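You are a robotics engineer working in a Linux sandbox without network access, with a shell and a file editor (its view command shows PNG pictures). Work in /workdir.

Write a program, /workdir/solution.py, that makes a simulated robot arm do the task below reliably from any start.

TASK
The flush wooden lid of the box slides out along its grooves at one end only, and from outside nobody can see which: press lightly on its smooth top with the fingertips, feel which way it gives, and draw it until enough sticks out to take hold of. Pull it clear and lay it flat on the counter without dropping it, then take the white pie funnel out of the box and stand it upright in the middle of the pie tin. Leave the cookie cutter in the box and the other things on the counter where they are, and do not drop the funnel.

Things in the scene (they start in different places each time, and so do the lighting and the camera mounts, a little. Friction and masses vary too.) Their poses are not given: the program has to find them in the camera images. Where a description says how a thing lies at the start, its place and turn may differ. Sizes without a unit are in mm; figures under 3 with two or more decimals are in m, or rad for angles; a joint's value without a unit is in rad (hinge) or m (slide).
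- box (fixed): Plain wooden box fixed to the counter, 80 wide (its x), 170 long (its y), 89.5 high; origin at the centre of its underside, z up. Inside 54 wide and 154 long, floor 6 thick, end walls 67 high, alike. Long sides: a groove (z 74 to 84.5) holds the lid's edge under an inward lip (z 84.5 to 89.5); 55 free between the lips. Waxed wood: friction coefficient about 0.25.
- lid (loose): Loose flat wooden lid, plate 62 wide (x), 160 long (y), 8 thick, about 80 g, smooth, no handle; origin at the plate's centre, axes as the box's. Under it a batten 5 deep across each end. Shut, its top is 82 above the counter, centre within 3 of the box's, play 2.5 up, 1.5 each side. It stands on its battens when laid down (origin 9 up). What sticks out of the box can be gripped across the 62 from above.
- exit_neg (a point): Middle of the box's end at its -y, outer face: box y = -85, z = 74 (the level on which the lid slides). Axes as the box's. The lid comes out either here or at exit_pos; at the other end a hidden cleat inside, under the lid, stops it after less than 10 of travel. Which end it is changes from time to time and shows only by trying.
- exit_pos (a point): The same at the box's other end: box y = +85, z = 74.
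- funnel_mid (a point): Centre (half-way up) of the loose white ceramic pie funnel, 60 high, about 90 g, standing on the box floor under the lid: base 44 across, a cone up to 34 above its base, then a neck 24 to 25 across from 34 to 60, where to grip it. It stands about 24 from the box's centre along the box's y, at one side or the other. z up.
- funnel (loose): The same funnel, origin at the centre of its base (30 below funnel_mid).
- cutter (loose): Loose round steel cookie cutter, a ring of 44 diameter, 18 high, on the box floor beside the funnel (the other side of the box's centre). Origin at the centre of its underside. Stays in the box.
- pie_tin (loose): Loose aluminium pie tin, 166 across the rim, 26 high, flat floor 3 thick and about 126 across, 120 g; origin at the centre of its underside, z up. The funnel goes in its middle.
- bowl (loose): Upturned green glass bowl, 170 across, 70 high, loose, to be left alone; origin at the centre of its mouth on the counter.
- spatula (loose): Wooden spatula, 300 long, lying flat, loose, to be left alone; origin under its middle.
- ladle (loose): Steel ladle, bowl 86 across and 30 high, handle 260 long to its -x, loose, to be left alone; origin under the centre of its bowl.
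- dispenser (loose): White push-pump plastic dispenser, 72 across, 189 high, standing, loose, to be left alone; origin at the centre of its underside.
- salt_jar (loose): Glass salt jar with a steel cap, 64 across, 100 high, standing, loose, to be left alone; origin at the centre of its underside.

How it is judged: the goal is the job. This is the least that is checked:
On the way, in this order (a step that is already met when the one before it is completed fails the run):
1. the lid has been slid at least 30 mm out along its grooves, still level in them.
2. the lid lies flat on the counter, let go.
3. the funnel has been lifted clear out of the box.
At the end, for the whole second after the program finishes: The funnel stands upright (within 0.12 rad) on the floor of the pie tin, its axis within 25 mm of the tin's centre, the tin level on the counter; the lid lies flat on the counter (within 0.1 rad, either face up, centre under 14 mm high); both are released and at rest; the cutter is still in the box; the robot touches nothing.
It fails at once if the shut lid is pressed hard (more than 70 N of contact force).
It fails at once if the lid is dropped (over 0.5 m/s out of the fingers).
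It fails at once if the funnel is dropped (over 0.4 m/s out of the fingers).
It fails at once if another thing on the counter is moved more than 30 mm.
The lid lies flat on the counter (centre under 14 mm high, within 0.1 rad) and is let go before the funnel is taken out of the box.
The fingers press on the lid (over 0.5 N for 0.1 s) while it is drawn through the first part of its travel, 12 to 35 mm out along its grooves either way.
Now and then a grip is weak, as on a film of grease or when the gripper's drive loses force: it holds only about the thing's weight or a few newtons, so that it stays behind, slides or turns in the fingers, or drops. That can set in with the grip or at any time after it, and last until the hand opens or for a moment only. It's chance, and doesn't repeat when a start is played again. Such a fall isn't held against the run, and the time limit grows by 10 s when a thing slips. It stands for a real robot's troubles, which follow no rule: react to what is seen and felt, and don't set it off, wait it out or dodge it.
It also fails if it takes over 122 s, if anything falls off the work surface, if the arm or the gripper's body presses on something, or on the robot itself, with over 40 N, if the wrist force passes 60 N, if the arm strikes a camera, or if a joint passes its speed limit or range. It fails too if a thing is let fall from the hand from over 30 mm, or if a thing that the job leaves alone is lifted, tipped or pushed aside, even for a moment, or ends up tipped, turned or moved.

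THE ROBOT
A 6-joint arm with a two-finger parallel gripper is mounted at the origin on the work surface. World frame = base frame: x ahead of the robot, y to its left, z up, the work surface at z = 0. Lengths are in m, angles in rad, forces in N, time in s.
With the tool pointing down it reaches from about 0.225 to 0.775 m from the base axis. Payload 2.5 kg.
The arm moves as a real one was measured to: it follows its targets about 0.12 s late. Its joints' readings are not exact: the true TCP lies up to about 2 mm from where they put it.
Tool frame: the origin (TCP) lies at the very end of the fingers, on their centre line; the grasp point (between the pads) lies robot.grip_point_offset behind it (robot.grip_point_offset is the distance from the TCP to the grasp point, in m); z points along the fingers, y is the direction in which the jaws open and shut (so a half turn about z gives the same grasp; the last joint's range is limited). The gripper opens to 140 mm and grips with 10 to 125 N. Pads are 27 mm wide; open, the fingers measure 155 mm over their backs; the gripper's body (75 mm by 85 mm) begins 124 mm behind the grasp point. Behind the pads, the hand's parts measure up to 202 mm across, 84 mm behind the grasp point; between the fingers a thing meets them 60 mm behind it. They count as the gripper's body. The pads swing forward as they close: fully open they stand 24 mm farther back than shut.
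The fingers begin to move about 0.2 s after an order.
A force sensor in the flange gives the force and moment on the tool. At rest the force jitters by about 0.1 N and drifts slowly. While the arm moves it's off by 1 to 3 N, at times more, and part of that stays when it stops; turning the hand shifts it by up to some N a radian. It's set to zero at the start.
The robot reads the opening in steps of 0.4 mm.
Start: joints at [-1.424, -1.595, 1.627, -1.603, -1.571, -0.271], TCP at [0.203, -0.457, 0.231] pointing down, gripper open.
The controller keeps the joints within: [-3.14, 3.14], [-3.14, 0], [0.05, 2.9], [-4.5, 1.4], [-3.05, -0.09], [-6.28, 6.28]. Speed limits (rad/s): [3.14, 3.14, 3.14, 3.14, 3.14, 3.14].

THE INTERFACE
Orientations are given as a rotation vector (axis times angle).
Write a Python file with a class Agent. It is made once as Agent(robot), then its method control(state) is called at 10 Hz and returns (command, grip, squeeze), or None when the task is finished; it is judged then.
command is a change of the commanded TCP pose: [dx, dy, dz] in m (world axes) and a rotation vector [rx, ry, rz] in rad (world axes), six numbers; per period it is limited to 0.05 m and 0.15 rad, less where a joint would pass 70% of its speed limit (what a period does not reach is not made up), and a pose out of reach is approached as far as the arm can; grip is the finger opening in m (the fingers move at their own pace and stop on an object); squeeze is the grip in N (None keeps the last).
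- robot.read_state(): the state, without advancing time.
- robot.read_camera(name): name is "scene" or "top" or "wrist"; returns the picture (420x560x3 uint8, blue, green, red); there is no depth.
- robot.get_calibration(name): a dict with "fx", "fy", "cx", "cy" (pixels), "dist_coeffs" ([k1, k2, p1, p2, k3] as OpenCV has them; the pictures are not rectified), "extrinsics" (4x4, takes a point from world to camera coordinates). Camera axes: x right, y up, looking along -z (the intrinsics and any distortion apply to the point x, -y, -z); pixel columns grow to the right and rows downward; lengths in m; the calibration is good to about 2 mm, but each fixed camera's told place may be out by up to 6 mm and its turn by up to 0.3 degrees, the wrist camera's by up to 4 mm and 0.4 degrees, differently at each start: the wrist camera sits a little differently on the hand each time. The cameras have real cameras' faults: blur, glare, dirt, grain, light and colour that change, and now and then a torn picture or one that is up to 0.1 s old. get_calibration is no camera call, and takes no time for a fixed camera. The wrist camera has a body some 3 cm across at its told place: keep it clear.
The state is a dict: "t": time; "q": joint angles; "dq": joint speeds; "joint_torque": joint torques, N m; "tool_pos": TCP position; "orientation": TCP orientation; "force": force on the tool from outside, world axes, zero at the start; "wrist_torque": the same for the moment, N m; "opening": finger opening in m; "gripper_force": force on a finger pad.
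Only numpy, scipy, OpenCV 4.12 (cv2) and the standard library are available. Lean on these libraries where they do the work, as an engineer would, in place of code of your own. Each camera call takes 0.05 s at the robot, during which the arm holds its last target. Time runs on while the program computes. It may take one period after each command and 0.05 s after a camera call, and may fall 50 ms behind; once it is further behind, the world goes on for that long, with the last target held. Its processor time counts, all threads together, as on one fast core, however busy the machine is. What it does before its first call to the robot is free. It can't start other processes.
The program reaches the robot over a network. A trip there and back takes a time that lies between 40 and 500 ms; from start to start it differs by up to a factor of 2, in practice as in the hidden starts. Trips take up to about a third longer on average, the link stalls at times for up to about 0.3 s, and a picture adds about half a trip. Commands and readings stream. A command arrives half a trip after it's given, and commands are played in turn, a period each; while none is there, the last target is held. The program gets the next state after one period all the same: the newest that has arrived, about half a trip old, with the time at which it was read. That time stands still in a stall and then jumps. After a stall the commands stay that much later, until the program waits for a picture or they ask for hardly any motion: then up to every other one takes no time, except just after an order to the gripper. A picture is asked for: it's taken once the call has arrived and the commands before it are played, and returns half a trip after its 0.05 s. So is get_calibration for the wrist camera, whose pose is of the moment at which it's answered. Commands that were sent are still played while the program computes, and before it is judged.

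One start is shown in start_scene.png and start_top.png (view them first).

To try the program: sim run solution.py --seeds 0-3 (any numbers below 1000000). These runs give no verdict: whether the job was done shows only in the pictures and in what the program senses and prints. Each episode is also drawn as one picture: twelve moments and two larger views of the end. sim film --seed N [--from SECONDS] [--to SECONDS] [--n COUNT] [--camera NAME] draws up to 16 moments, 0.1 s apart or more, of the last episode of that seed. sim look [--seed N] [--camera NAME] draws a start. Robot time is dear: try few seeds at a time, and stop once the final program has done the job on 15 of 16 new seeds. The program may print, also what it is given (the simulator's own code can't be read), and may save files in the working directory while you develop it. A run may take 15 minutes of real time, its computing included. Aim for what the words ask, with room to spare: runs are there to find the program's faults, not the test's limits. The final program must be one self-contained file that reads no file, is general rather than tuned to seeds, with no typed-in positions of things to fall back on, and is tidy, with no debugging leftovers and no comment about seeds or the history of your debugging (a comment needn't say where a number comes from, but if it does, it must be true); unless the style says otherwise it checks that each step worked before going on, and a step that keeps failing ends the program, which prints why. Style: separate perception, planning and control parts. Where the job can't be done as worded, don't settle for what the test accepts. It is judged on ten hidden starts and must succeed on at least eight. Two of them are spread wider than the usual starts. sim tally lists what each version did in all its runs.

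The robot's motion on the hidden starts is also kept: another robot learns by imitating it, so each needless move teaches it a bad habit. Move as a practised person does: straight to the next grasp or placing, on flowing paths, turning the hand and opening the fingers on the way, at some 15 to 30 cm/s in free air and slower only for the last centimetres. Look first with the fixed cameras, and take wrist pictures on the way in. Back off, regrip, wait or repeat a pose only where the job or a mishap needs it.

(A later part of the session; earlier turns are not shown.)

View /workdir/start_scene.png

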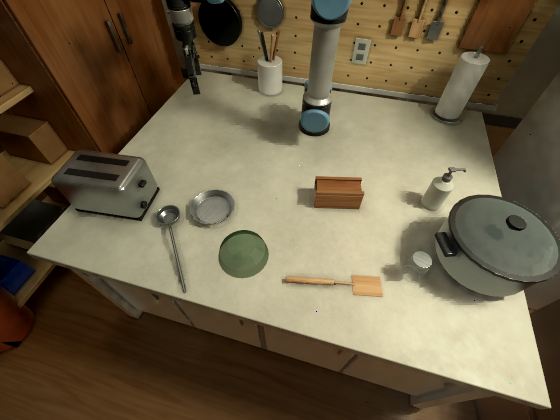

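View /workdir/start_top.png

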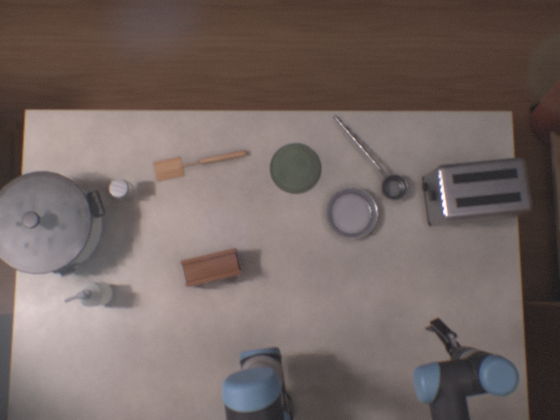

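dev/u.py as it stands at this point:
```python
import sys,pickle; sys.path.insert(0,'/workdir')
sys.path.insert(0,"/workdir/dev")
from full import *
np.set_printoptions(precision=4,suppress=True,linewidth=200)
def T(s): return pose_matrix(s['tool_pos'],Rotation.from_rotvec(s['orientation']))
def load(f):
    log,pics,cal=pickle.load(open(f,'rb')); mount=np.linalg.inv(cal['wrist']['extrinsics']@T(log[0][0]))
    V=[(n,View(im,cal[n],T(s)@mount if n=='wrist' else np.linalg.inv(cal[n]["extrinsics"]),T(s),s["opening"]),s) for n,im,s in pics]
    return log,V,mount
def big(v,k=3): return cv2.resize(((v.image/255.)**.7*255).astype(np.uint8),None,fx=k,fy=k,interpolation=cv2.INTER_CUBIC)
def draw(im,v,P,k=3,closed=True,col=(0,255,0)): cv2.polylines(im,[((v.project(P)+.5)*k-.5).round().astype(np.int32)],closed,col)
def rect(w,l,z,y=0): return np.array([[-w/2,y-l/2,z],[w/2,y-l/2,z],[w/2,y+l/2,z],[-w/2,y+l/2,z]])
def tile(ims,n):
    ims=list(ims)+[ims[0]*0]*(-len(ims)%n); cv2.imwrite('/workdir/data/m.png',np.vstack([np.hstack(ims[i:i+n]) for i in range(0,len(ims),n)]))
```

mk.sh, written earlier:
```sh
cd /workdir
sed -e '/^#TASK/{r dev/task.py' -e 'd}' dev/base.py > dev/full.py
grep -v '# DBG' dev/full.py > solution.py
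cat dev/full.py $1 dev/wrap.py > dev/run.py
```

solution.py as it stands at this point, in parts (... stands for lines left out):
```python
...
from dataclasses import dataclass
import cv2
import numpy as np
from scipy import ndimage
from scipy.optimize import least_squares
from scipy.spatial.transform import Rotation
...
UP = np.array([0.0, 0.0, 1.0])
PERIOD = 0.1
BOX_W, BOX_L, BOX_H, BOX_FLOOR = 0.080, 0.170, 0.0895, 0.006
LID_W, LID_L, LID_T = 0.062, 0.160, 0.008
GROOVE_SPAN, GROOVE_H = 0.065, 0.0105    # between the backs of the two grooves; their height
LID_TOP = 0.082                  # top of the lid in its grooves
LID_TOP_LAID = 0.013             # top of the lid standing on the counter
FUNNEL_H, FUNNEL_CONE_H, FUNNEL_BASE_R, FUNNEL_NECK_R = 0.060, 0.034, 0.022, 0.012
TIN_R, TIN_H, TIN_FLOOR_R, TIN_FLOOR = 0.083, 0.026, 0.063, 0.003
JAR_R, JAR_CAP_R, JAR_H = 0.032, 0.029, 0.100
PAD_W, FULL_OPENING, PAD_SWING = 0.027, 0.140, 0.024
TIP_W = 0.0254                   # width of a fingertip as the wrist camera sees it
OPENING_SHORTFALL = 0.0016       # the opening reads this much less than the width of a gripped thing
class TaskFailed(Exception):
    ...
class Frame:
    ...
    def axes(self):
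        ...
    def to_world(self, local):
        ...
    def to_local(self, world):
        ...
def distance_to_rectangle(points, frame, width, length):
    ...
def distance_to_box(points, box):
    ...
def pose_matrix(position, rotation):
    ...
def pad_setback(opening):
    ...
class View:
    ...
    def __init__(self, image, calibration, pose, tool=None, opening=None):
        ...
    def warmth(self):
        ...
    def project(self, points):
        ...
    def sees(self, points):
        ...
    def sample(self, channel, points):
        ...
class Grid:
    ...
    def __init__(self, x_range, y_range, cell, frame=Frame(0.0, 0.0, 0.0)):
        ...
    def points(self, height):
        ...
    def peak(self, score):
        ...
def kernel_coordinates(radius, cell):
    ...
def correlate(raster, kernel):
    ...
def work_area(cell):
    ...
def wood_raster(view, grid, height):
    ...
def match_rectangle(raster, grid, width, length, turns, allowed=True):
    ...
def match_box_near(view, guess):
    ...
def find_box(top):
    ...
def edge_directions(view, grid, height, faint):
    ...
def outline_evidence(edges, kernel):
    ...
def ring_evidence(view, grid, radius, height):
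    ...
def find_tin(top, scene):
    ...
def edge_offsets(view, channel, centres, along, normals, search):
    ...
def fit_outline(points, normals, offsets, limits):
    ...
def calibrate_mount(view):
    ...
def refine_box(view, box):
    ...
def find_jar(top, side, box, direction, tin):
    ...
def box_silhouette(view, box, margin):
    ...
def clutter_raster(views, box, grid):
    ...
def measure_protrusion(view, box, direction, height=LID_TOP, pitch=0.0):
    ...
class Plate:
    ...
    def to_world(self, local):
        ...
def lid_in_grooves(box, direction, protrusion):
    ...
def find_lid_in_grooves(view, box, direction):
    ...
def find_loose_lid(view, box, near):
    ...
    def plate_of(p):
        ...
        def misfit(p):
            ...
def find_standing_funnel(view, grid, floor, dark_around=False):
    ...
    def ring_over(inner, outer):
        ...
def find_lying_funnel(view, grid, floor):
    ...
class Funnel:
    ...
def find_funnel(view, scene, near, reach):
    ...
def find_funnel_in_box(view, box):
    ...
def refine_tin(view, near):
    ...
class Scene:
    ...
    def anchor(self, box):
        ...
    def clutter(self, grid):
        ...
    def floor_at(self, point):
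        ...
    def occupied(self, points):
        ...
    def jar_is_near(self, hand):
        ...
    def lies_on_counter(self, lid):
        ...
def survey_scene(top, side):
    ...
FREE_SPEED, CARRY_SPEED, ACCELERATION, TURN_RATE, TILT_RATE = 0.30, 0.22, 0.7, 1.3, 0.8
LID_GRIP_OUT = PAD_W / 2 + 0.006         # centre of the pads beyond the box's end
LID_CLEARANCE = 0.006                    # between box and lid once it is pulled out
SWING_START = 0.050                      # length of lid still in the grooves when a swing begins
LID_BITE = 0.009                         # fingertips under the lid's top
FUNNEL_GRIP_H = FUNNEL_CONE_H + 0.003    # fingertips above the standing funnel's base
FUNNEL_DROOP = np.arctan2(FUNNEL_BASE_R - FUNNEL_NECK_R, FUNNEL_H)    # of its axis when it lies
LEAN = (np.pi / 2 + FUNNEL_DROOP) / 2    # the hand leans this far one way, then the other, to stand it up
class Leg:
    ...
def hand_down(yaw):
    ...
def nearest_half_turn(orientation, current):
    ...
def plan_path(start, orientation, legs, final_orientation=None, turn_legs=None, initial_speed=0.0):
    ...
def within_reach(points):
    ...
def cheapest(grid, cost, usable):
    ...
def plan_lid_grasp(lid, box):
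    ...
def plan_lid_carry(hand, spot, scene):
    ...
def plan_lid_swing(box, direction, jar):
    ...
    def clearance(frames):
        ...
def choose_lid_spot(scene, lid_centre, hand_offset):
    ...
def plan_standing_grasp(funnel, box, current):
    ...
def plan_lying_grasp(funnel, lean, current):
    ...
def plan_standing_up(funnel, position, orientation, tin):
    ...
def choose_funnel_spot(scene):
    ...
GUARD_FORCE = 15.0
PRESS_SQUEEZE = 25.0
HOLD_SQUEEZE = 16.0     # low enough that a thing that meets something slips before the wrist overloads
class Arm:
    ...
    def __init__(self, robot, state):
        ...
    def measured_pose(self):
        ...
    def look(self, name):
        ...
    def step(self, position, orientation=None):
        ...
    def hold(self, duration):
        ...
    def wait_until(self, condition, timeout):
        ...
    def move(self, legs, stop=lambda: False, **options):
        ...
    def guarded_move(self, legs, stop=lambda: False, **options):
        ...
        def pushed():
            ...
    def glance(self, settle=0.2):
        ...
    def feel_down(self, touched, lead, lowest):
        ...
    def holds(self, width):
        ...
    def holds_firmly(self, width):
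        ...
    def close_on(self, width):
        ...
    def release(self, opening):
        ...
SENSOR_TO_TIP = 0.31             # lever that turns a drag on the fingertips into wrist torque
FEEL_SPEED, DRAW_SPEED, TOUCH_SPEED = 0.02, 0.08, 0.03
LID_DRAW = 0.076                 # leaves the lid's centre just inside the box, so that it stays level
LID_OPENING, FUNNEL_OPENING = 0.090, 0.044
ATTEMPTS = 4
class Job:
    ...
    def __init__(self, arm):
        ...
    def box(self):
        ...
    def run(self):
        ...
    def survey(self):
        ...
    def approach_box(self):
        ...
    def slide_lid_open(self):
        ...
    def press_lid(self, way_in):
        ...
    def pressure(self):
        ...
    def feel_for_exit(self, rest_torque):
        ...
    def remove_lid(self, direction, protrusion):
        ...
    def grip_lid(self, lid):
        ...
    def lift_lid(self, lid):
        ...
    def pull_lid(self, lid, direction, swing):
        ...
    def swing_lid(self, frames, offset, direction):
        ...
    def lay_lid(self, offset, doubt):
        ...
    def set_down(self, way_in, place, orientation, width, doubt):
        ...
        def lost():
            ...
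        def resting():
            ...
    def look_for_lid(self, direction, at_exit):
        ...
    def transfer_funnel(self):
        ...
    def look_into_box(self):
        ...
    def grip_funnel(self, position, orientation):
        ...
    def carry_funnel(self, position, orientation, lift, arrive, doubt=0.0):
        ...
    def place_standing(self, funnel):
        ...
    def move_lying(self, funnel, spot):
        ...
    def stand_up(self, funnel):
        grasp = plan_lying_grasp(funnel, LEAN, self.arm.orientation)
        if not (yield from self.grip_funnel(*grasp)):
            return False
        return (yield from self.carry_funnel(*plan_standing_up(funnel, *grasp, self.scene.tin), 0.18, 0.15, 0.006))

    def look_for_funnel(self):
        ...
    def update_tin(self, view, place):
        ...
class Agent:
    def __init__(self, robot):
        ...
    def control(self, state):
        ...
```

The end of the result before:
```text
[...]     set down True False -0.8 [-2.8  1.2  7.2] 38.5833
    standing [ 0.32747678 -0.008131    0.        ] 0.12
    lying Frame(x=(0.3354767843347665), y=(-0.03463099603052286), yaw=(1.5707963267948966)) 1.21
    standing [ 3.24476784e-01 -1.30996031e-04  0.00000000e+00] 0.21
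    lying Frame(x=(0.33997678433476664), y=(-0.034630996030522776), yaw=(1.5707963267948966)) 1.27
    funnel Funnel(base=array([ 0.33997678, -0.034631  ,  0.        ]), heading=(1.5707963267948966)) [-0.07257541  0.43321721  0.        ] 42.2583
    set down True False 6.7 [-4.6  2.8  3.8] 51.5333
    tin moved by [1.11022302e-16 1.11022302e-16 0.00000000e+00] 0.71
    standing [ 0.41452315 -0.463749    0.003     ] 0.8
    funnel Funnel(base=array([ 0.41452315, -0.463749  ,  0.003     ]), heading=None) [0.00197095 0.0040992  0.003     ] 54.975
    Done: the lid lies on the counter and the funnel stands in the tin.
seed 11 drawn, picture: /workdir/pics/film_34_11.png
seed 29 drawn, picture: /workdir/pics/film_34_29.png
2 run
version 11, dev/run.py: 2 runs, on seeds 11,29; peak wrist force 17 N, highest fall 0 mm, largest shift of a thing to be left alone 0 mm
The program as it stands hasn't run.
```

```bash
cd /workdir; sed -i 's/0.18, 0.15, 0.006))/0.18, 0.15, 0.008))/' dev/task.py; sh dev/mk.sh; cat > dev/g12.py <<'E'
from u import *
import glob
for fn in sorted(glob.glob('data/r_*.pkl')):
    log,V,m0=load(fn); top,scene=V[0][1],V[1][1]
    grid, inside = work_area(0.003)
    a,b = ((ring_evidence(view, grid, TIN_FLOOR_R, TIN_FLOOR)+ ring_evidence(view, grid, TIN_R - 0.002, TIN_H)) / 2 for view in (top, scene))
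    green = cv2.blur(top.sample(top.greenness - top.redness / 2, grid.points(TIN_H)), (25, 25)); green = np.clip(green - np.median(green[inside]), 0, None)
    s=(a + ndimage.maximum_filter(b, 15) - 3 * green) / 2 * inside; p,e=grid.peak(s); q,e2=grid.peak(s*(np.hypot(grid.x-p[0],grid.y-p[1])>.06))
    v=V[2][1]; m=calibrate_mount(v); print(fn[7:13],'%.2f %.2f'%(e,e2),None if m is None else ((m-m0)[:3,3]*1e3).round(1))
E
python3 dev/g12.py; cat solution.py | sed -n 1,470p
```

```bash
cd /workdir; sed -n 470,820p solution.py; wc -l solution.py; awk 'length>120{print FILENAME": "FNR": "length}' solution.py
```

```text
079968 0.56 0.37 [ 2.3 -0.1  1.3]
088782 0.59 0.45 [-2.4  2.   0.9]
096830 0.64 0.37 [ 2.4  3.4 -1.7]
176866 0.68 0.42 [ 0.7  0.  -3.5]
193405 0.63 0.34 [ 2.8  2.  -0.9]
243455 0.67 0.41 [2.2 0.8 2. ]
290878 0.70 0.39 [ 0.4  0.3 -1.3]
305819 0.65 0.26 [ 3.1 -0.3 -0.1]
320525 0.66 0.33 [ 0.7  2.2 -0.6]
328887 0.59 0.37 [-1.1  1.2  3.2]
357540 0.69 0.32 [1.8 3.3 0.7]
392416 0.64 0.36 [-0.1 -1.8  2.5]
403717 0.69 0.33 [-0.   0.8  2.1]
631182 0.57 0.37 [-1.6  1.1 -1. ]
652204 0.53 0.36 [1.2 1.3 1.2]
661746 0.64 0.38 [-1.5 -0.8  0.8]
710957 0.55 0.31 [ 0.6 -0.4  2.8]
742616 0.67 0.36 [-0.4 -1.3  1.4]
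847560 0.64 0.35 [0.4 1.7 1.5]
881274 0.68 0.41 [-3.   2.3  2. ]
954923 0.72 0.41 [-0.9  2.2 -1.4]
995731 0.62 0.36 [ 3.1 -1.3 -0.7]
"""Slide the lid off the box, lay it on the counter, and stand the pie funnel in the pie tin.

Perception turns pictures into poses, planning turns poses into paths and places, and control
streams the paths to the arm and checks every step.  Units are m, rad, N and s.
"""
from dataclasses import dataclass

import cv2
import numpy as np
from scipy import ndimage
from scipy.optimize import least_squares
from scipy.spatial.transform import Rotation

cv2.setNumThreads(1)

UP = np.array([0.0, 0.0, 1.0])
PERIOD = 0.1

BOX_W, BOX_L, BOX_H, BOX_FLOOR = 0.080, 0.170, 0.0895, 0.006
LID_W, LID_L, LID_T = 0.062, 0.160, 0.008
GROOVE_SPAN, GROOVE_H = 0.065, 0.0105    # between the backs of the two grooves; their height
LID_TOP = 0.082                  # top of the lid in its grooves
LID_TOP_LAID = 0.013             # top of the lid standing on the counter
FUNNEL_H, FUNNEL_CONE_H, FUNNEL_BASE_R, FUNNEL_NECK_R = 0.060, 0.034, 0.022, 0.012
TIN_R, TIN_H, TIN_FLOOR_R, TIN_FLOOR = 0.083, 0.026, 0.063, 0.003
JAR_R, JAR_CAP_R, JAR_H = 0.032, 0.029, 0.100
PAD_W, FULL_OPENING, PAD_SWING = 0.027, 0.140, 0.024
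TIP_W = 0.0254                   # width of a fingertip as the wrist camera sees it
OPENING_SHORTFALL = 0.0016       # the opening reads this much less than the width of a gripped thing


class TaskFailed(Exception):
    """A step kept failing; the message says which."""


@dataclass
class Frame:
    """A place and a turn on the counter."""
    x: float
    y: float
    yaw: float

    @property
    def axes(self):
        return Rotation.from_rotvec(self.yaw * UP).as_matrix()

    def to_world(self, local):
        return np.asarray(local, float) @ self.axes.T + [self.x, self.y, 0.0]

    def to_local(self, world):
        return (np.asarray(world, float) - [self.x, self.y, 0.0]) @ self.axes


def distance_to_rectangle(points, frame, width, length):
    local = frame.to_local(points)
    return np.maximum(abs(local[..., 0]) - width / 2, abs(local[..., 1]) - length / 2)


def distance_to_box(points, box):
    return distance_to_rectangle(points, box, BOX_W, BOX_L)


def pose_matrix(position, rotation):
    matrix = np.eye(4)
    matrix[:3, :3], matrix[:3, 3] = rotation.as_matrix(), position
    return matrix


def pad_setback(opening):
    """How far the fingertips stand behind the TCP at this opening."""
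    return PAD_SWING * (opening / FULL_OPENING) ** 2.4


# ------------------------------------------------------------------------------------------------
# Perception
# ------------------------------------------------------------------------------------------------

class View:
    """A picture with the calibration and the pose (camera to world) of its camera.

    A wrist picture also has the pose and the opening of the hand.
    """

    def __init__(self, image, calibration, pose, tool=None, opening=None):
        self.image, self.calibration, self.pose = image, calibration, pose
        self.tool, self.opening = tool, opening
        self.smooth = cv2.GaussianBlur(image.astype(np.float32), (0, 0), 0.8)
        blue, green, red = cv2.split(np.log(self.smooth + 8.0))
        self.light = (blue + green + red) / 3
        self.redness, self.greenness = red - green, green - (red + blue) / 2

    def warmth(self):
        """Red less blue, balanced so that the counter is 0 in light and shade alike."""
        blue, _, red = cv2.split(self.smooth)
        return red - blue * np.median((red + 1) / (blue + 1))

    def project(self, points):
        c = self.calibration
        seen = (np.asarray(points, float) - self.pose[:3, 3]) @ self.pose[:3, :3] * [1, -1, -1]
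        xy = seen[..., :2] / np.maximum(seen[..., 2:], 1e-3)
        r2 = np.minimum((xy ** 2).sum(-1, keepdims=True), 2.0)
        k1, k2, _, _, k3 = c["dist_coeffs"]
        return xy * (1 + r2 * (k1 + r2 * (k2 + r2 * k3))) * [c["fx"], c["fy"]] + [c["cx"], c["cy"]]

    def sees(self, points):
        """Which points a wrist picture shows: those in its frame, ahead of or between the fingers."""
        pixels = self.project(points)
        framed = np.all((pixels > 2) & (pixels < np.subtract(self.light.shape[::-1], 3)), axis=-1)
        eye = (self.pose[:3, 3] - self.tool[:3, 3]) @ self.tool[:3, :3]
        rays = (points - self.pose[:3, 3]) @ self.tool[:3, :3]
        at_tips = eye + rays * (-pad_setback(self.opening) - eye[2]) / rays[..., 2:]
        x, y = at_tips[..., 0], at_tips[..., 1]
        between = (abs(y) < self.opening / 2 - 0.003 + 0.7 * np.minimum(x + PAD_W / 2, 0)) & (x > -0.07)
        return framed & ((x > PAD_W / 2 + 0.003) | between)

    def sample(self, channel, points):
        """Values of a channel at a two-dimensional array of world points."""
        pixels = self.project(points).astype(np.float32)
        return cv2.remap(channel, pixels, None, cv2.INTER_LINEAR, borderMode=cv2.BORDER_REPLICATE)


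class Grid:
    """A regular raster on the counter, in the axes of a frame."""

    def __init__(self, x_range, y_range, cell, frame=Frame(0.0, 0.0, 0.0)):
        self.cell, self.frame = cell, frame
        self.x, self.y = np.meshgrid(np.arange(*x_range, cell), np.arange(*y_range, cell), indexing="ij")

    def points(self, height):
        return self.frame.to_world(np.dstack([self.x, self.y, np.full_like(self.x, height)]))

    def peak(self, score):
        best = score.argmax()
        return self.frame.to_world([self.x.flat[best], self.y.flat[best], 0.0]), float(score.flat[best])


def kernel_coordinates(radius, cell):
    steps = np.arange(-int(radius / cell), int(radius / cell) + 1) * cell
    return np.meshgrid(steps, steps, indexing="ij")


def correlate(raster, kernel):
    return cv2.filter2D(raster.astype(np.float32), -1, kernel.astype(np.float32))


def work_area(cell):
    """A raster of the counter in front of the robot, and the cells that the arm can work at."""
    grid = Grid((0.10, 0.90), (-0.70, 0.70), cell)
    reach = np.hypot(grid.x, grid.y)
    return grid, (reach > 0.24) & (reach < 0.82) & (grid.x > 0.15) & (grid.x < 0.80)


def wood_raster(view, grid, height):
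    """How much each cell at this height looks like the red wood of box and lid, 0 to 1."""
    red = view.sample(view.redness, grid.points(height))
    counter = np.median(view.sample(view.redness, grid.points(0.0)))
    return np.clip((red - counter - 0.04) / 0.2, 0.0, 1.0)


def match_rectangle(raster, grid, width, length, turns, allowed=True):
    """Frame and contrast (up to 1) of the rectangle that stands out best in a raster."""
    x, y = kernel_coordinates(np.hypot(width, length) / 2 + 0.02, grid.cell)
    best = (None, -np.inf)
    for turn in turns:
        outside = np.maximum(abs(x * np.cos(turn) + y * np.sin(turn)) - width / 2,
                             abs(y * np.cos(turn) - x * np.sin(turn)) - length / 2)
        body = np.clip(0.5 - outside / grid.cell, 0, 1)
        margin = np.clip(0.5 - (outside - 0.012) / grid.cell, 0, 1) - body
        place, score = grid.peak(correlate(raster, body / body.sum() - margin / margin.sum()) * allowed)
        if score > best[1]:
            best = (Frame(place[0], place[1], grid.frame.yaw + turn), score)
    return best


def match_box_near(view, guess):
    grid = Grid((-0.10, 0.10), (-0.15, 0.15), 0.002, guess)
    return match_rectangle(wood_raster(view, grid, BOX_H), grid, BOX_W, BOX_L, np.linspace(-0.12, 0.12, 13))


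def find_box(top):
    grid, inside = work_area(0.006)
    guess, _ = match_rectangle(wood_raster(top, grid, BOX_H), grid, BOX_W, BOX_L,
                               np.arange(-np.pi / 2, np.pi / 2, np.pi / 24), inside)
    return match_box_near(top, guess)


def edge_directions(view, grid, height, faint):
    """Edges as complex numbers: twice the gradient's angle, and a size that is near 1 if clear."""
    light = view.sample(view.light, grid.points(height))
    gradient = (cv2.Sobel(light, -1, 0, 1) + 1j * cv2.Sobel(light, -1, 1, 0)) / 8
    faint = max(faint, 2 * np.median(abs(gradient)))
    return gradient ** 2 / (abs(gradient) ** 2 + faint ** 2)


def outline_evidence(edges, kernel):
    """For each cell, how well the edges follow an outline whose normals are coded the same way."""
    kernel = kernel / abs(kernel).sum()
    return correlate(edges.real, kernel.real) + correlate(edges.imag, kernel.imag)


def ring_evidence(view, grid, radius, height):
    x, y = kernel_coordinates(radius + 3 * grid.cell, grid.cell)
    ring = np.exp(-0.5 * ((np.hypot(x, y) - radius) / grid.cell) ** 2 + 2j * np.arctan2(y, x))
    return outline_evidence(edge_directions(view, grid, height, 4.0 * grid.cell), ring)


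def find_tin(top, scene):
    """Centre of the pie tin: a rim and a floor circle, seen by both cameras, and not green."""
    grid, inside = work_area(0.003)
    from_top, from_side = ((ring_evidence(view, grid, TIN_FLOOR_R, TIN_FLOOR)
                            + ring_evidence(view, grid, TIN_R - 0.002, TIN_H)) / 2 for view in (top, scene))
    green = cv2.blur(top.sample(top.greenness - top.redness / 2, grid.points(TIN_H)), (25, 25))
    green = np.clip(green - np.median(green[inside]), 0, None)
    rough, evidence = grid.peak((from_top + ndimage.maximum_filter(from_side, 15) - 3 * green) / 2 * inside)
    grid = Grid((-0.12, 0.12), (-0.12, 0.12), 0.002, Frame(rough[0], rough[1], 0.0))
    rim = ring_evidence(top, grid, TIN_R - 0.004, TIN_H)
    return grid.peak(rim * (np.hypot(grid.x, grid.y) < 0.02))[0], evidence


def edge_offsets(view, channel, centres, along, normals, search):
    """Where the channel falls most steeply along each normal: offsets from the centres, and slopes.

    `along` is half of the stretch of edge that each measurement averages over.
    """
    step = 0.00025
    offsets = np.arange(-search, search + step / 2, step)
    profiles = np.mean([view.sample(channel, (centres + k * along)[:, None] + offsets[:, None] * normals[:, None])
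                        for k in np.linspace(-1, 1, 7)], axis=0)
    fall = -ndimage.gaussian_filter1d(profiles, 2.0, axis=1, order=1, mode="nearest") / step
    return offsets[fall.argmax(1)], fall.max(1)


def fit_outline(points, normals, offsets, limits):
    """Shift (x, y), turn and growth about the origin that explain an outline's offsets in a plane.

    Also returns which of the offsets agree with the fit.
    """
    jacobian = np.c_[normals[:, :2], np.cross(points, normals)[:, 2], (points * normals)[:, :2].sum(1)]
    fit, limits = np.zeros(4), np.array(limits)
    for loss in ("soft_l1", "cauchy"):
        fit = least_squares(lambda p: (jacobian @ p - offsets) / 0.0004, fit, bounds=(-limits, limits),
                            loss=loss, x_scale=limits).x
    return fit, abs(jacobian @ fit - offsets) < 0.0015


def calibrate_mount(view):
    """The wrist camera's pose on the hand, corrected by where it sees the open fingertips."""
    tool, opening = view.tool, view.opening
    mount = np.linalg.inv(tool) @ view.pose
    tip, gap = -pad_setback(opening), opening + OPENING_SHORTFALL
    rows = []
    for side in (-1, 1):
        rows += [([x, side * gap / 2, tip], [0.002, 0, 0], [0, -side, 0]) for x in (-0.006, -0.002, 0.002, 0.005)]
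        rows += [([TIP_W / 2, side * (gap / 2 + y), tip], [0, 0.001, 0], [1, 0, 0]) for y in (0.002, 0.0035, 0.005)]
    points, along, normals = (np.array(column, float) for column in zip(*rows))
    axes, dark = tool[:3, :3].T, -np.sqrt(view.smooth[..., 1])
    shift = np.zeros(3)
    for search in (0.007, 0.003):
        offsets, _ = edge_offsets(view, dark, (points + shift) @ axes + tool[:3, 3], along @ axes,
                                  normals @ axes, search)
        offsets += normals @ shift
        shift[:2] = np.median(offsets[normals[:, 0] > 0]), np.mean(
            [side * np.median(offsets[normals[:, 1] == side]) for side in (-1, 1)])
    (dx, dy, turn, growth), agree = fit_outline(points - mount[:3, 3], normals, offsets,
                                                [0.008, 0.008, 0.012, 0.03])
    if agree.mean() < 0.75:
        return None
    corrected = mount.copy()
    corrected[:3, :3] = Rotation.from_rotvec(-turn * UP).as_matrix() @ mount[:3, :3]
    corrected[:3, 3] += [-dx, -dy, growth * (tip - mount[2, 3])]
    return corrected


def refine_box(view, box):
    """The box's frame from the outline of its two lips in a wrist picture, or None."""
    rows = []
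    for side in (-1, 1):
        rows += [([side * BOX_W / 2, y, BOX_H], [0, 0.005, 0], [side, 0, 0]) for y in np.linspace(-0.066, 0.066, 12)]
        rows += [([x, side * BOX_L / 2, BOX_H], [0.0015, 0, 0], [0, side, 0]) for x in (-0.0355, -0.0325, 0.0325, 0.0355)]
    points, along, normals = (np.array(column, float) for column in zip(*rows))
    box, contrast = match_box_near(view, box)
    for search in (0.007, 0.003):
        offsets, _ = edge_offsets(view, view.warmth(), box.to_world(points), along @ box.axes.T,
                                  normals @ box.axes.T, search)
        (dx, dy, turn, _), agree = fit_outline(points, normals, offsets, [0.01, 0.01, 0.06, 0.025])
        box = Frame(*box.to_world([dx, dy, 0])[:2], box.yaw + turn)
    shares = [agree[normals[:, 0] == side].mean() for side in (-1, 1)] + [agree[normals[:, 0] == 0].mean()]
    return box if contrast > 0.4 and min(shares) >= 0.5 else None


def find_jar(top, side, box, direction, tin):
    """Centre of the salt jar if its cap is seen near the lid's way out of this end, else None."""
    grid = Grid((-0.16, 0.16), tuple(sorted((direction * 0.14, direction * 0.38))), 0.002, box)
    from_top, from_side = (ring_evidence(view, grid, JAR_CAP_R, JAR_H) for view in (top, side))
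    r = np.hypot(*kernel_coordinates(0.045, grid.cell))
    cap, around = r < 0.022, (r > 0.035) & (r < 0.045)
    shade = correlate(top.sample(top.light, grid.points(JAR_H)), around / around.sum() - cap / cap.sum())
    evidence = 0.6 * from_top + 0.4 * ndimage.maximum_filter(from_side, 15) - 2.0 * shade.clip(0)
    evidence *= np.linalg.norm(grid.points(0.0) - tin, axis=-1) > TIN_R + JAR_R / 2
    centre, evidence = grid.peak(evidence * (abs(grid.x) < 0.11) * (abs(abs(grid.y) - 0.26) < 0.07))
    return centre if evidence > 0.5 else None


def box_silhouette(view, box, margin):
    """A mask of the pixels that the box covers."""
    corners = box.to_world([[x * (BOX_W / 2 + margin), y * (BOX_L / 2 + margin), z]
                            for x in (-1, 1) for y in (-1, 1) for z in (0.0, BOX_H)])
    hull = cv2.convexHull(view.project(corners).round().astype(np.int32))
    return cv2.fillConvexPoly(np.zeros(view.light.shape, np.float32), hull, 1.0)


def clutter_raster(views, box, grid):
    """0 on bare counter, rising to 1 at the outlines of things other than the box."""
    area, inside = work_area(0.02)
    clutter = np.zeros(grid.x.shape)
    for view in views:
        edges = np.sqrt(sum(ndimage.gaussian_gradient_magnitude(channel, 1.0) ** 2
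                            for channel in (view.light, 2 * view.redness, 2 * view.greenness)))
        floor = max(0.015, 2.5 * np.median(view.sample(edges, area.points(0.0))[inside]))
        edges *= 1 - box_silhouette(view, box, 0.02)
        clutter = np.maximum(clutter, np.clip(view.sample(edges, grid.points(0.0)) / floor - 1, 0, 1))
    return clutter


def measure_protrusion(view, box, direction, height=LID_TOP, pitch=0.0):
    """How far the lid reaches beyond this end of the box, or None if its end is not in sight.

    `height` is that of its top under the hand, `pitch` its slope along the box's y.
    """
    hand = box.to_local(view.tool[:3, 3])[1]
    ys = hand + direction * np.arange(-0.03, 0.085, 0.0005)
    strip = box.to_world([[[x, y, height + (y - hand) * np.tan(pitch)] for y in ys]
                          for x in np.linspace(-0.012, 0.012, 13)])
    counter = np.median(view.redness[:view.redness.shape[0] // 2])
    red = np.clip(np.median(view.sample(view.redness, strip), axis=0) - counter, 0.0, 0.3)
    fall = -ndimage.gaussian_filter1d(red, 4.0, order=1, mode="nearest")
    wood_before = ndimage.uniform_filter1d(red, 31, origin=15, mode="nearest")
    end = (fall * wood_before).argmax()
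    return direction * ys[end] - BOX_L / 2 if fall[end] > 0.004 else None


@dataclass
class Plate:
    """The lid's top face in space: its centre, its turn, and how steeply its y axis climbs."""
    frame: Frame
    height: float
    pitch: float
    protrusion: float | None = None    # if it is in its grooves

    def to_world(self, local):
        tilted = np.asarray(local, float) @ Rotation.from_rotvec([self.pitch, 0, 0]).as_matrix().T
        return self.frame.to_world(tilted + self.height * UP)


def lid_in_grooves(box, direction, protrusion):
    """The lid sticking out this far.  Past its middle it sags until its rear end meets the lips."""
    left, sag = max(LID_L - protrusion, 0.008), 0.0
    if protrusion > LID_L / 2:
        sag = np.arcsin(GROOVE_H / np.hypot(left, LID_T)) - np.arctan2(LID_T, left)
    out = protrusion - LID_L / 2
    centre = box.to_world([0, direction * (BOX_L / 2 + out * np.cos(sag)), 0])
    return Plate(Frame(centre[0], centre[1], box.yaw), LID_TOP - out * np.sin(sag), -direction * sag, protrusion)


def find_lid_in_grooves(view, box, direction):
    """The lid, if its front end and both sides show where they would with it in the grooves."""
    wood = view.warmth()
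    outlines = [([[x, direction * LID_L / 2, 0] for x in np.linspace(-0.025, 0.025, 8)], [0, direction, 0])]
    outlines += [([[side * LID_W / 2, direction * y, 0] for y in np.linspace(0.045, 0.075, 8)], [side, 0, 0])
                 for side in (-1, 1)]
    points, normals = np.array([p for p, _ in outlines]), np.array([[n] for _, n in outlines])
    best = (None, 0.0)
    for protrusion in np.arange(0.04, LID_L - 0.006, 0.001):
        lid = lid_in_grooves(box, direction, protrusion)
        inside, outside = (np.median(view.sample(wood, lid.to_world(points + k * 0.003 * normals)), axis=1)
                           for k in (-1, 1))
        if view.sees(lid.to_world(points)).mean() > 0.7 and inside.min() > 10:
            contrast = (inside - outside) / inside.max()
            if contrast.min() > 0.35 and contrast.sum() > best[1]:
                best = (lid, contrast.sum())
    return best[0]


def find_loose_lid(view, box, near):
    """The lid in any pose around this place, from the part of its outline that is clear of the box."""
    hidden = box_silhouette(view, box, 0.003)
    grid = Grid((-0.24, 0.24), (-0.24, 0.24), 0.004, Frame(near[0], near[1], box.yaw))
    matches = []
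    for height in (LID_TOP_LAID, 0.04):
        wood = (wood_raster(view, grid, height) - 0.4) * (1 - view.sample(hidden, grid.points(height)))
        frame, contrast = match_rectangle(wood * view.sees(grid.points(height)), grid, LID_W, LID_L,
                                          np.arange(-np.pi / 2, np.pi / 2, np.pi / 36))
        matches.append((contrast, height, frame))
    contrast, height, frame = max(matches, key=lambda match: match[0])
    if contrast < 0.25:
        return None

    rows = []
    for side in (-1, 1):
        rows += [([side * LID_W / 2, y, 0], [0, 0.004, 0], [side, 0, 0]) for y in np.linspace(-0.07, 0.07, 15)]
        rows += [([x, side * LID_L / 2, 0], [0.004, 0, 0], [0, side, 0]) for x in np.linspace(-0.02, 0.02, 5)]
    points, along, normals = (np.array(column, float) for column in zip(*rows))
    wood = view.warmth()
    wood /= np.median(view.sample(wood, frame.to_world([points * 0.6 + height * UP])))

    def plate_of(p):
        return Plate(Frame(*p[:3]), *p[3:])

    pose = np.array([frame.x, frame.y, frame.yaw, height, 0.0])
    for search, grounding in ((0.014, 0.0), (0.007, 0.0), (0.004, 1000.0)):
        plate = plate_of(pose)
        centres, origin = plate.to_world(points), plate.to_world([0, 0, 0])
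        outward = plate.to_world(normals) - origin
        offsets, slopes = edge_offsets(view, wood, centres, plate.to_world(along) - origin, outward, search)
        edge = centres + offsets[:, None] * outward
        usable = (slopes > 80) & (view.sample(hidden, (edge + 0.003 * outward)[None])[0] < 0.1) & view.sees(edge)
        if usable.sum() < 8:
            return None
        pixels = view.project(edge[usable])

        def misfit(p):
            """Pixels off the outline, the step taken, and the lower end's lift off the counter."""
            a, b = (view.project(plate_of(p).to_world((points + k * along)[usable])) for k in (-1, 1))
            line = (b - a) / np.linalg.norm(b - a, axis=1, keepdims=True)
            return np.r_[line[:, 0] * (pixels - a)[:, 1] - line[:, 1] * (pixels - a)[:, 0],
                         (p - pose) / [0.05, 0.05, 1.0, 0.05, 0.5],
                         3 * [grounding * (p[3] - abs(np.sin(p[4])) * LID_L / 2 - LID_TOP_LAID)]]

        pose = least_squares(misfit, pose, loss="soft_l1", f_scale=0.5, x_scale=[1, 1, 10, 1, 10]).x
    return plate_of(pose)


def find_standing_funnel(view, grid, floor, dark_around=False):
    """The base of a funnel that stands on this level, by its white top ring round a dark hole."""
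    top = grid.points(floor + FUNNEL_H)
    blue = view.sample(view.smooth[..., 0], top) / np.percentile(view.smooth[..., 0], 70)
    x, y = kernel_coordinates(0.018, grid.cell)
    r, angle = np.hypot(x, y), np.arctan2(y, x)

    def ring_over(inner, outer):
        """By how much the ring is brighter than this band, in the sector where that is least."""
        contrasts = []
        for middle in np.arange(8) * np.pi / 4:
            sector = np.cos(angle - middle) > 0.9
            ring, band = sector & (r > 0.008) & (r < 0.011), sector & (r > inner) & (r < outer)
            contrasts.append(correlate(blue, ring / ring.sum() - band / band.sum()))
        return np.min(contrasts, axis=0)

    contrast = ring_over(0.0025, 0.0052)
    if dark_around:
        contrast = (contrast + ring_over(0.014, 0.018)) / 2
    place, contrast = grid.peak(contrast * view.sees(top))
    return place + floor * UP, contrast


def find_lying_funnel(view, grid, floor):
    """Frame of a funnel on its side: origin under its base, x towards its neck; and the evidence.

    Both flanks must show as edges, round a body that is no darker than what lies beside it,
    with one of the dark notches of the base at its wide end.
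    """
    level = floor + (FUNNEL_BASE_R + FUNNEL_NECK_R) / 2
    points = grid.points(level)
    edges = edge_directions(view, grid, level, 0.012) * view.sees(points)
    white = view.sample(view.light - view.redness, points)
    white = np.clip(white - np.median(view.light - view.redness), -0.5, 0.15)
    light = view.sample(view.light, points)
    not_wood = np.clip(2.0 - (view.sample(view.redness, points) - np.median(view.redness)) / 0.1, 0, 1)
    notches = cv2.morphologyEx(light, cv2.MORPH_BLACKHAT, cv2.getStructuringElement(cv2.MORPH_ELLIPSE, (7, 7)))
    notches = np.clip(cv2.blur(notches, (3, 3)) / 0.5, 0, 1) * not_wood
```

```text
    notches = np.clip(cv2.blur(notches, (3, 3)) / 0.5, 0, 1) * not_wood
    flank = np.array([0.003 + 1j * (FUNNEL_BASE_R - 0.001), FUNNEL_CONE_H + 1j * FUNNEL_NECK_R,
                      FUNNEL_H - 0.001 + 1j * FUNNEL_NECK_R, FUNNEL_H - 0.001]) - FUNNEL_H / 2
    x, y = kernel_coordinates(0.042, grid.cell)
    best = (None, -np.inf)
    for turn in np.arange(0, 2 * np.pi, np.pi / 24):
        cells, sides = (x + 1j * y) * np.exp(-1j * turn), []
        for corners in (flank, flank.conj()):
            kernel = np.zeros(x.shape, complex)
            for start, end in zip(corners, corners[1:]):
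                along = (end - start) / abs(end - start)
                nearest = start + along * np.clip(((cells - start) / along).real, 0, abs(end - start))
                kernel -= np.exp(-0.5 * (abs(cells - nearest) / 0.001) ** 2) * (along * np.exp(1j * turn)) ** 2
            sides.append(outline_evidence(edges, kernel))
        radius = np.interp(cells.real, flank.real[:3], flank.imag[:3])
        outside = np.maximum(abs(cells.imag) - radius, abs(cells.real) - FUNNEL_H / 2)
        body, beside = (outside < -0.003) & (cells.real > -0.018), (outside > 0.001) & (outside < 0.005)
        brighter = correlate(white, body / body.sum() - 0.7 * beside / beside.sum())
        foot = (cells.real > -0.029) & (cells.real < -0.022) & (abs(cells.imag) < 0.016)
        score = (0.7 * np.minimum(*sides) + 0.3 * np.maximum(*sides) + brighter.clip(max=0.2)
                 + 0.4 * cv2.dilate(notches, foot.astype(np.uint8), borderType=cv2.BORDER_REPLICATE))
        middle, evidence = grid.peak(score * correlate(not_wood, body / body.sum()))
        if evidence > best[1]:
            heading = grid.frame.yaw + turn
            base = Frame(middle[0], middle[1], heading).to_world([-FUNNEL_H / 2 - 0.002, 0, 0])
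            best = (Frame(base[0], base[1], heading), evidence)
    return best


@dataclass
class Funnel:
    """The centre of its base on the level it rests on; if it lies, the heading of its neck."""
    base: np.ndarray
    heading: float | None = None


def find_funnel(view, scene, near, reach):
    """The funnel, standing or lying, within reach of this place, or None."""
    grid = Grid((-reach, reach), (-reach, reach), 0.001, Frame(near[0], near[1], 0.0))
    base, contrast = find_standing_funnel(view, grid, scene.floor_at(near))
    if contrast > 0.42:
        return Funnel(find_standing_funnel(view, grid, scene.floor_at(base))[0])
    base, contrast = find_funnel_in_box(view, scene.box)
    if contrast > 0.15:
        return Funnel(base)
    grid = Grid((-reach, reach), (-reach, reach), 0.0015, grid.frame)
    frame, evidence = find_lying_funnel(view, grid, scene.floor_at(near))
    if evidence > 0.9:
        return Funnel(frame.to_world(scene.floor_at(frame.to_world([FUNNEL_H / 2, 0, 0])) * UP), frame.yaw)
    return None


def find_funnel_in_box(view, box):
    base, contrast = find_standing_funnel(view, Grid((-0.03, 0.03), (-0.08, 0.08), 0.001, box), BOX_FLOOR, True)
    return base, contrast if abs(box.to_local(base)[0]) < 0.01 else 0.0


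def refine_tin(view, near):
    grid = Grid((-0.16, 0.16), (-0.16, 0.16), 0.002, Frame(near[0], near[1], 0.0))
    rings = ring_evidence(view, grid, TIN_FLOOR_R, TIN_FLOOR) + ring_evidence(view, grid, TIN_R - 0.001, TIN_H)
    return grid.peak(rings / 2 * (np.hypot(grid.x, grid.y) < 0.07))


@dataclass
class Scene:
    """What the fixed cameras saw at the start."""
    views: tuple
    box: Frame
    tin: np.ndarray
    jar: np.ndarray | None = None    # if it stands near the lid's way out
    lid: Frame | None = None         # once it lies on the counter

    def anchor(self, box):
        """Takes over a better measured box, and corrects the top camera by the same shift."""
        shift = np.array([box.x - self.box.x, box.y - self.box.y, 0.0])
        self.views[0].pose[:3, 3] += shift
        self.box, self.tin = box, self.tin + shift

    def clutter(self, grid):
        return clutter_raster(self.views, self.box, grid)

    def floor_at(self, point):
        """The level on which a thing at this place rests."""
        if distance_to_rectangle(point, self.box, BOX_W, BOX_L) < 0:
            return BOX_FLOOR
        if np.linalg.norm((point - self.tin)[:2]) < TIN_R:
            return TIN_FLOOR
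        if self.lid is not None and distance_to_rectangle(point, self.lid, LID_W, LID_L) < 0:
            return LID_TOP_LAID
        return 0.0

    def occupied(self, points):
        """Which of these places the box, the tin, the jar or the laid lid take up."""
        taken = distance_to_box(points, self.box) < 0.003
        taken |= np.linalg.norm((points - self.tin)[..., :2], axis=-1) < TIN_R + 0.02
        if self.jar is not None:
            taken |= np.linalg.norm((points - self.jar)[..., :2], axis=-1) < JAR_R + 0.015
        if self.lid is not None:
            taken |= distance_to_rectangle(points, self.lid, LID_W, LID_L) < 0.01
        return taken

    def jar_is_near(self, hand):
        return self.jar is not None and np.linalg.norm((hand - self.jar)[:2]) < JAR_R + 0.10

    def lies_on_counter(self, lid):
        outline = lid.to_world([[x, y, 0] for x in (-LID_W / 2, LID_W / 2) for y in np.linspace(-1, 1, 9) * LID_L / 2])
        return (lid.height < LID_TOP_LAID + 0.006 and abs(lid.pitch) < 0.06
                and np.linalg.norm((outline - self.tin)[:, :2], axis=1).min() > TIN_R)


def survey_scene(top, side):
    (box, box_contrast), (tin, tin_evidence) = find_box(top), find_tin(top, side)
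    return Scene((top, side), box, tin) if box_contrast > 0.35 and tin_evidence > 0.3 else None


# ------------------------------------------------------------------------------------------------
# Planning
# ------------------------------------------------------------------------------------------------

FREE_SPEED, CARRY_SPEED, ACCELERATION, TURN_RATE, TILT_RATE = 0.30, 0.22, 0.7, 1.3, 0.8
LID_GRIP_OUT = PAD_W / 2 + 0.006         # centre of the pads beyond the box's end
LID_CLEARANCE = 0.006                    # between box and lid once it is pulled out
SWING_START = 0.050                      # length of lid still in the grooves when a swing begins
LID_BITE = 0.009                         # fingertips under the lid's top
FUNNEL_GRIP_H = FUNNEL_CONE_H + 0.003    # fingertips above the standing funnel's base
FUNNEL_DROOP = np.arctan2(FUNNEL_BASE_R - FUNNEL_NECK_R, FUNNEL_H)    # of its axis when it lies
LEAN = (np.pi / 2 + FUNNEL_DROOP) / 2    # the hand leans this far one way, then the other, to stand it up


@dataclass
class Leg:
    """A straight stretch of a path, rounded into the next one over the distance `blend`."""
    goal: np.ndarray
    speed: float
    blend: float = 0.02
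    grip: float | None = None    # opening to order as the stretch begins


def hand_down(yaw):
    """The hand pointing down, jaws along the x axis of a frame with this yaw, camera at its -y."""
    return Rotation.from_rotvec(yaw * UP) * Rotation.from_matrix([[0, -1, 0], [-1, 0, 0], [0, 0, -1]])


def nearest_half_turn(orientation, current):
    """Of a grasp and the same grasp with the fingers swapped, the one that needs less turning."""
    swapped = orientation * Rotation.from_rotvec(np.pi * UP)
    return min(orientation, swapped, key=lambda choice: (choice * current.inv()).magnitude())


def plan_path(start, orientation, legs, final_orientation=None, turn_legs=None, initial_speed=0.0):
    """(position, orientation, leg) for each period; the hand turns during the first `turn_legs` legs."""
    corners = [np.asarray(start, float)] + [np.asarray(leg.goal, float) for leg in legs]
    points, limits, owner = [corners[0]], [legs[0].speed], [0]
    u = np.linspace(0, 1, 41)[1:, None]
    for i, leg in enumerate(legs):
        corner = corners[i + 1]
        if i + 1 == len(legs):
            piece, speeds = points[-1] + u * (corner - points[-1]), np.full(len(u), leg.speed)
        else:
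            back, ahead = points[-1] - corner, corners[i + 2] - corner
            enter = corner + back * min(0.9, leg.blend / (np.linalg.norm(back) + 1e-9))
            leave = corner + ahead * min(0.6, leg.blend / (np.linalg.norm(ahead) + 1e-9))
            piece = np.r_[points[-1] + u * (enter - points[-1]),
                          (1 - u) ** 2 * enter + 2 * u * (1 - u) * corner + u ** 2 * leave]
            speeds = np.r_[np.full(len(u), leg.speed), np.linspace(leg.speed, legs[i + 1].speed, len(u))]
        points += list(piece)
        limits += list(speeds)
        owner += [i] * len(piece)
    points, speed = np.array(points), np.array(limits)
    ds = np.linalg.norm(np.diff(points, axis=0), axis=1) + 1e-9
    bend = np.linalg.norm(np.diff(np.diff(points, axis=0) / ds[:, None], axis=0), axis=1) / ds[1:]
    speed[1:-1] = np.minimum(speed[1:-1], np.sqrt(ACCELERATION / (bend + 1e-9)).clip(0.01))
    speed[0], speed[-1] = initial_speed, 0.0
    for i in range(1, len(speed)):
        speed[i] = min(speed[i], np.sqrt(speed[i - 1] ** 2 + 2 * ACCELERATION * ds[i - 1]))
    for i in range(len(speed) - 2, -1, -1):
        speed[i] = min(speed[i], np.sqrt(speed[i + 1] ** 2 + 2 * ACCELERATION * ds[i]))
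    durations = 2 * ds / (speed[1:] + speed[:-1])

    turn = np.zeros(3) if final_orientation is None else (final_orientation * orientation.inv()).as_rotvec()
    turning = np.array(owner[1:]) < (turn_legs or len(legs))
    turn_time = 1.5 * np.linalg.norm(turn / [TILT_RATE, TILT_RATE, TURN_RATE])
    durations[turning] *= max(1.0, turn_time / durations[turning].sum())
    times = np.r_[0, np.cumsum(durations)]
    ticks = np.linspace(0, times[-1], max(1, int(np.ceil(times[-1] / PERIOD))) + 1)[1:]
    share = np.clip(ticks / durations[turning].sum(), 0, 1)
    positions = np.transpose([np.interp(ticks, times, axis) for axis in points.T])
    owners = np.array(owner)[np.searchsorted(times, ticks).clip(max=len(owner) - 1)]
    return [(position, Rotation.from_rotvec(turn * s * s * (3 - 2 * s)) * orientation, legs[i])
            for position, s, i in zip(positions, share, owners)]


def within_reach(points):
    radius = np.hypot(points[..., 0], points[..., 1])
    return (radius > 0.30) & (radius < 0.74) & (points[..., 0] > 0.22)


def cheapest(grid, cost, usable):
    if not usable.any():
        raise TaskFailed("there is no free place on the counter within reach")
    return grid.peak(np.where(usable, -cost, -np.inf))[0]


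def plan_lid_grasp(lid, box):
    """Where the fingertips take the lid: as near its middle as the box allows."""
    along = np.linspace(-1, 1, 161) * LID_L / 2
    spine = lid.to_world([[0, y, 0] for y in along])
    free = distance_to_box(spine, box) > LID_GRIP_OUT - 0.0005
    bite = LID_BITE + (0.005 if lid.protrusion is None else 0.0)    # a loose lid's height is less sure
    grasp = spine[np.where(free, abs(along), np.inf).argmin()] - bite * UP
    return np.r_[grasp[:2], max(grasp[2], LID_TOP_LAID - LID_BITE)]


def plan_lid_carry(hand, spot, scene):
    """Legs from the hand's place to above the spot: straight there, or up and over box and jar."""
    start, end = scene.box.to_local(hand), scene.box.to_local(spot)
    if abs(end[1]) < abs(start[1]) - 0.002 or scene.jar_is_near(hand):
        height = max(hand[2], JAR_H + 0.03)
        return [Leg(np.r_[hand[:2], height], 0.18, 0.022), Leg(spot + height * UP, CARRY_SPEED, 0.03)]
    height = hand[2] + (0.012 if abs(end[0] - start[0]) > 0.03 else 0.0)
    return [Leg(spot + height * UP, CARRY_SPEED, 0.035)]


def plan_lid_swing(box, direction, jar):
    """Frames that take the lid out past a jar in its way; none are needed if it isn't.

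    The less of the lid is left in the grooves, the farther their play lets it turn aside.
    """
    def clearance(frames):
        beyond = [np.maximum(abs(frame.to_local(jar)[:2]) - [LID_W / 2, LID_L / 2], 0) for frame in frames]
        return np.linalg.norm(beyond, axis=1).min() - JAR_R

    straight = box.to_world([0, direction * ((BOX_L + LID_L) / 2 + LID_CLEARANCE), 0])
    if jar is None or clearance([Frame(straight[0], straight[1], box.yaw)]) > 0.003:
        return []
    side, slot = -np.sign(box.to_local(jar)[0]), GROOVE_SPAN - 0.0006
    stations = []    # (length of the lid's edge left in the groove, turn)
    for left in np.r_[np.arange(SWING_START, 0.027, -0.003), np.arange(0.026, 0.018, -0.0015)]:
        stations.append((left, np.arctan2(left, LID_W) - np.arccos(min(slot / np.hypot(left, LID_W), 1.0))))
    stations += list(np.linspace(stations[-1], (0.012, 0.4), 9)[1:]) + list(np.linspace((0.012, 0.4), (-0.008, 0.4), 6)[1:])
    frames = []
    for left, turn in stations:
        x = slot / 2 + (LID_L / 2 - left) * np.sin(turn) - LID_W / 2 * np.cos(turn)
        y = BOX_L / 2 + (LID_L / 2 - left) * np.cos(turn) + LID_W / 2 * np.sin(turn)
        centre = box.to_world([side * x, direction * y, 0])
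        frames.append(Frame(centre[0], centre[1], box.yaw - side * direction * turn))
    if clearance(frames) < -0.004:
        raise TaskFailed("the salt jar stands in the lid's way: the lid cannot come out without pushing it")
    return frames


def choose_lid_spot(scene, lid_centre, hand_offset):
    """The nearest bare patch for the lid, turned like the box, with room for the fingers beside it.

    `hand_offset` is where the hand holds the lid, from its centre along the box's y.
    """
    grid = Grid((-0.45, 0.45), (-0.50, 0.50), 0.005, scene.box)
    ground = grid.points(0.0)
    x, y = kernel_coordinates(0.14, grid.cell)
    lid = (abs(x) < LID_W / 2 + 0.01) & (abs(y) < LID_L / 2 + 0.01)
    hand = (abs(x) < 0.085) & (abs(y - hand_offset) < 0.03)
    room = (np.hypot(x, y - hand_offset) < 0.09) | (abs(x) < LID_W / 2 + 0.03) & (abs(y) < LID_L / 2 + 0.03)
    tin = np.linalg.norm(ground - scene.tin, axis=-1) < TIN_R + 0.02
    taken = correlate(scene.occupied(ground), lid | hand) > 0.5
    clutter = scene.clutter(grid)

    start = scene.box.to_local(lid_centre)
    row, column = abs(grid.x[:, 0] - start[0]).argmin(), abs(grid.y[0] - start[1]).argmin()
    passed = np.cumsum(correlate(clutter * ~tin, lid / lid.sum())[:, column]) * grid.cell
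    cost = (np.hypot(grid.x - start[0], grid.y - start[1]) + 3.0 * correlate(clutter, room / room.sum())
            + 2.0 * abs(passed - passed[row])[:, None])
    usable = ~taken & within_reach(ground + scene.box.axes[:, 1] * hand_offset) & (grid.y * start[1] >= 0)
    cost += 0.08 * (abs(grid.y) < abs(start[1]))    # the way back leads over the box
    return cheapest(grid, cost, usable)


def plan_standing_grasp(funnel, box, current):
    """Pose of the hand round the neck of a standing funnel, the fingers clear of the box's walls."""
    local = box.to_local(funnel.base)
    orientation = hand_down(box.yaw + np.pi / 2)
    if distance_to_box(funnel.base, box) < 0:
        local[1] = np.clip(local[1], -0.043, 0.043)
    elif abs(local[0]) < BOX_W / 2 + 0.02 and abs(local[1]) < BOX_L / 2 + 0.08:
        orientation = hand_down(box.yaw)
    return box.to_world(local) + FUNNEL_GRIP_H * UP, nearest_half_turn(orientation, current)


def plan_lying_grasp(funnel, lean, current):
    """Pose of the hand across the neck of a lying funnel, leaning towards the neck's end."""
    frame = Frame(funnel.base[0], funnel.base[1], funnel.heading)
    upright = nearest_half_turn(hand_down(funnel.heading + np.pi / 2), current)
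    clearance = 0.002 + PAD_W / 2 * np.sin(lean)
    position = frame.to_world([0.046 - 0.008 * np.sin(lean), 0, funnel.base[2] + clearance])
    return position, Rotation.from_rotvec(lean * frame.axes[:, 1]) * upright


def plan_standing_up(funnel, position, orientation, tin):
    """Pose of the hand that stands a funnel, gripped lying at the given pose, in the tin."""
    frame = Frame(funnel.base[0], funnel.base[1], funnel.heading)
    base = frame.to_world([0, 0, funnel.base[2] + FUNNEL_BASE_R * np.cos(FUNNEL_DROOP)])
    away = np.arctan2(tin[1], tin[0]) - np.radians(125)     # the wrist ends up on the robot's side
    turn = Rotation.from_rotvec((away + np.pi - funnel.heading) * UP) * Rotation.from_rotvec(-2 * LEAN * frame.axes[:, 1])
    return tin + TIN_FLOOR * UP + turn.apply(position - base), turn * orientation


def choose_funnel_spot(scene):
    """A bare patch on which to lay the funnel, neck to the left, with room for the leaning hand."""
    grid = Grid((0.10, 0.90), (-0.70, 0.70), 0.005)
    ground = grid.points(0.0)
    x, y = kernel_coordinates(0.26, grid.cell)
    near = (abs(x) < 0.08) & (y > -0.04) & (y < 0.12)
    lean = (abs(x) < 0.08) & (y > -0.04)
    taken = (correlate(scene.occupied(ground), near) + correlate(distance_to_box(ground, scene.box) < 0, lean)) > 0.5
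    cost = np.hypot(grid.x - 0.42, grid.y + 0.1) + 2.5 * correlate(scene.clutter(grid), lean / lean.sum())
    usable = ~taken & within_reach(ground) & (grid.x > 0.31) & (grid.y < 0.25)
    return Funnel(cheapest(grid, cost, usable), np.pi / 2)


# ------------------------------------------------------------------------------------------------
# Control
# ------------------------------------------------------------------------------------------------

GUARD_FORCE = 15.0
PRESS_SQUEEZE = 25.0
HOLD_SQUEEZE = 16.0     # low enough that a thing that meets something slips before the wrist overloads


class Arm:
    """Keeps the commanded pose and grip.  Its motions are generators that yield once per period."""

    def __init__(self, robot, state):
        self.robot, self.state = robot, state
        self.position = np.array(state["tool_pos"], float)
        self.orientation = Rotation.from_rotvec(state["orientation"])
        self.grip, self.squeeze = FULL_OPENING, PRESS_SQUEEZE
        self.calibrations = {name: robot.get_calibration(name) for name in ("top", "scene", "wrist")}
        self.mount = np.linalg.inv(self.calibrations["wrist"]["extrinsics"] @ self.measured_pose())

    def measured_pose(self):
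        return pose_matrix(self.state["tool_pos"], Rotation.from_rotvec(self.state["orientation"]))

    def look(self, name):
        image = self.robot.read_camera(name)
        self.state = self.robot.read_state()
        calibration = self.calibrations[name]
        if name != "wrist":
            return View(image, calibration, np.linalg.inv(calibration["extrinsics"]))
        tool = self.measured_pose()
        return View(image, calibration, tool @ self.mount, tool, self.state["opening"])

    def step(self, position, orientation=None):
1277 solution.py
solution.py: 279: 122
solution.py: 709: 124
solution.py: 771: 122
solution.py: 1099: 131
```

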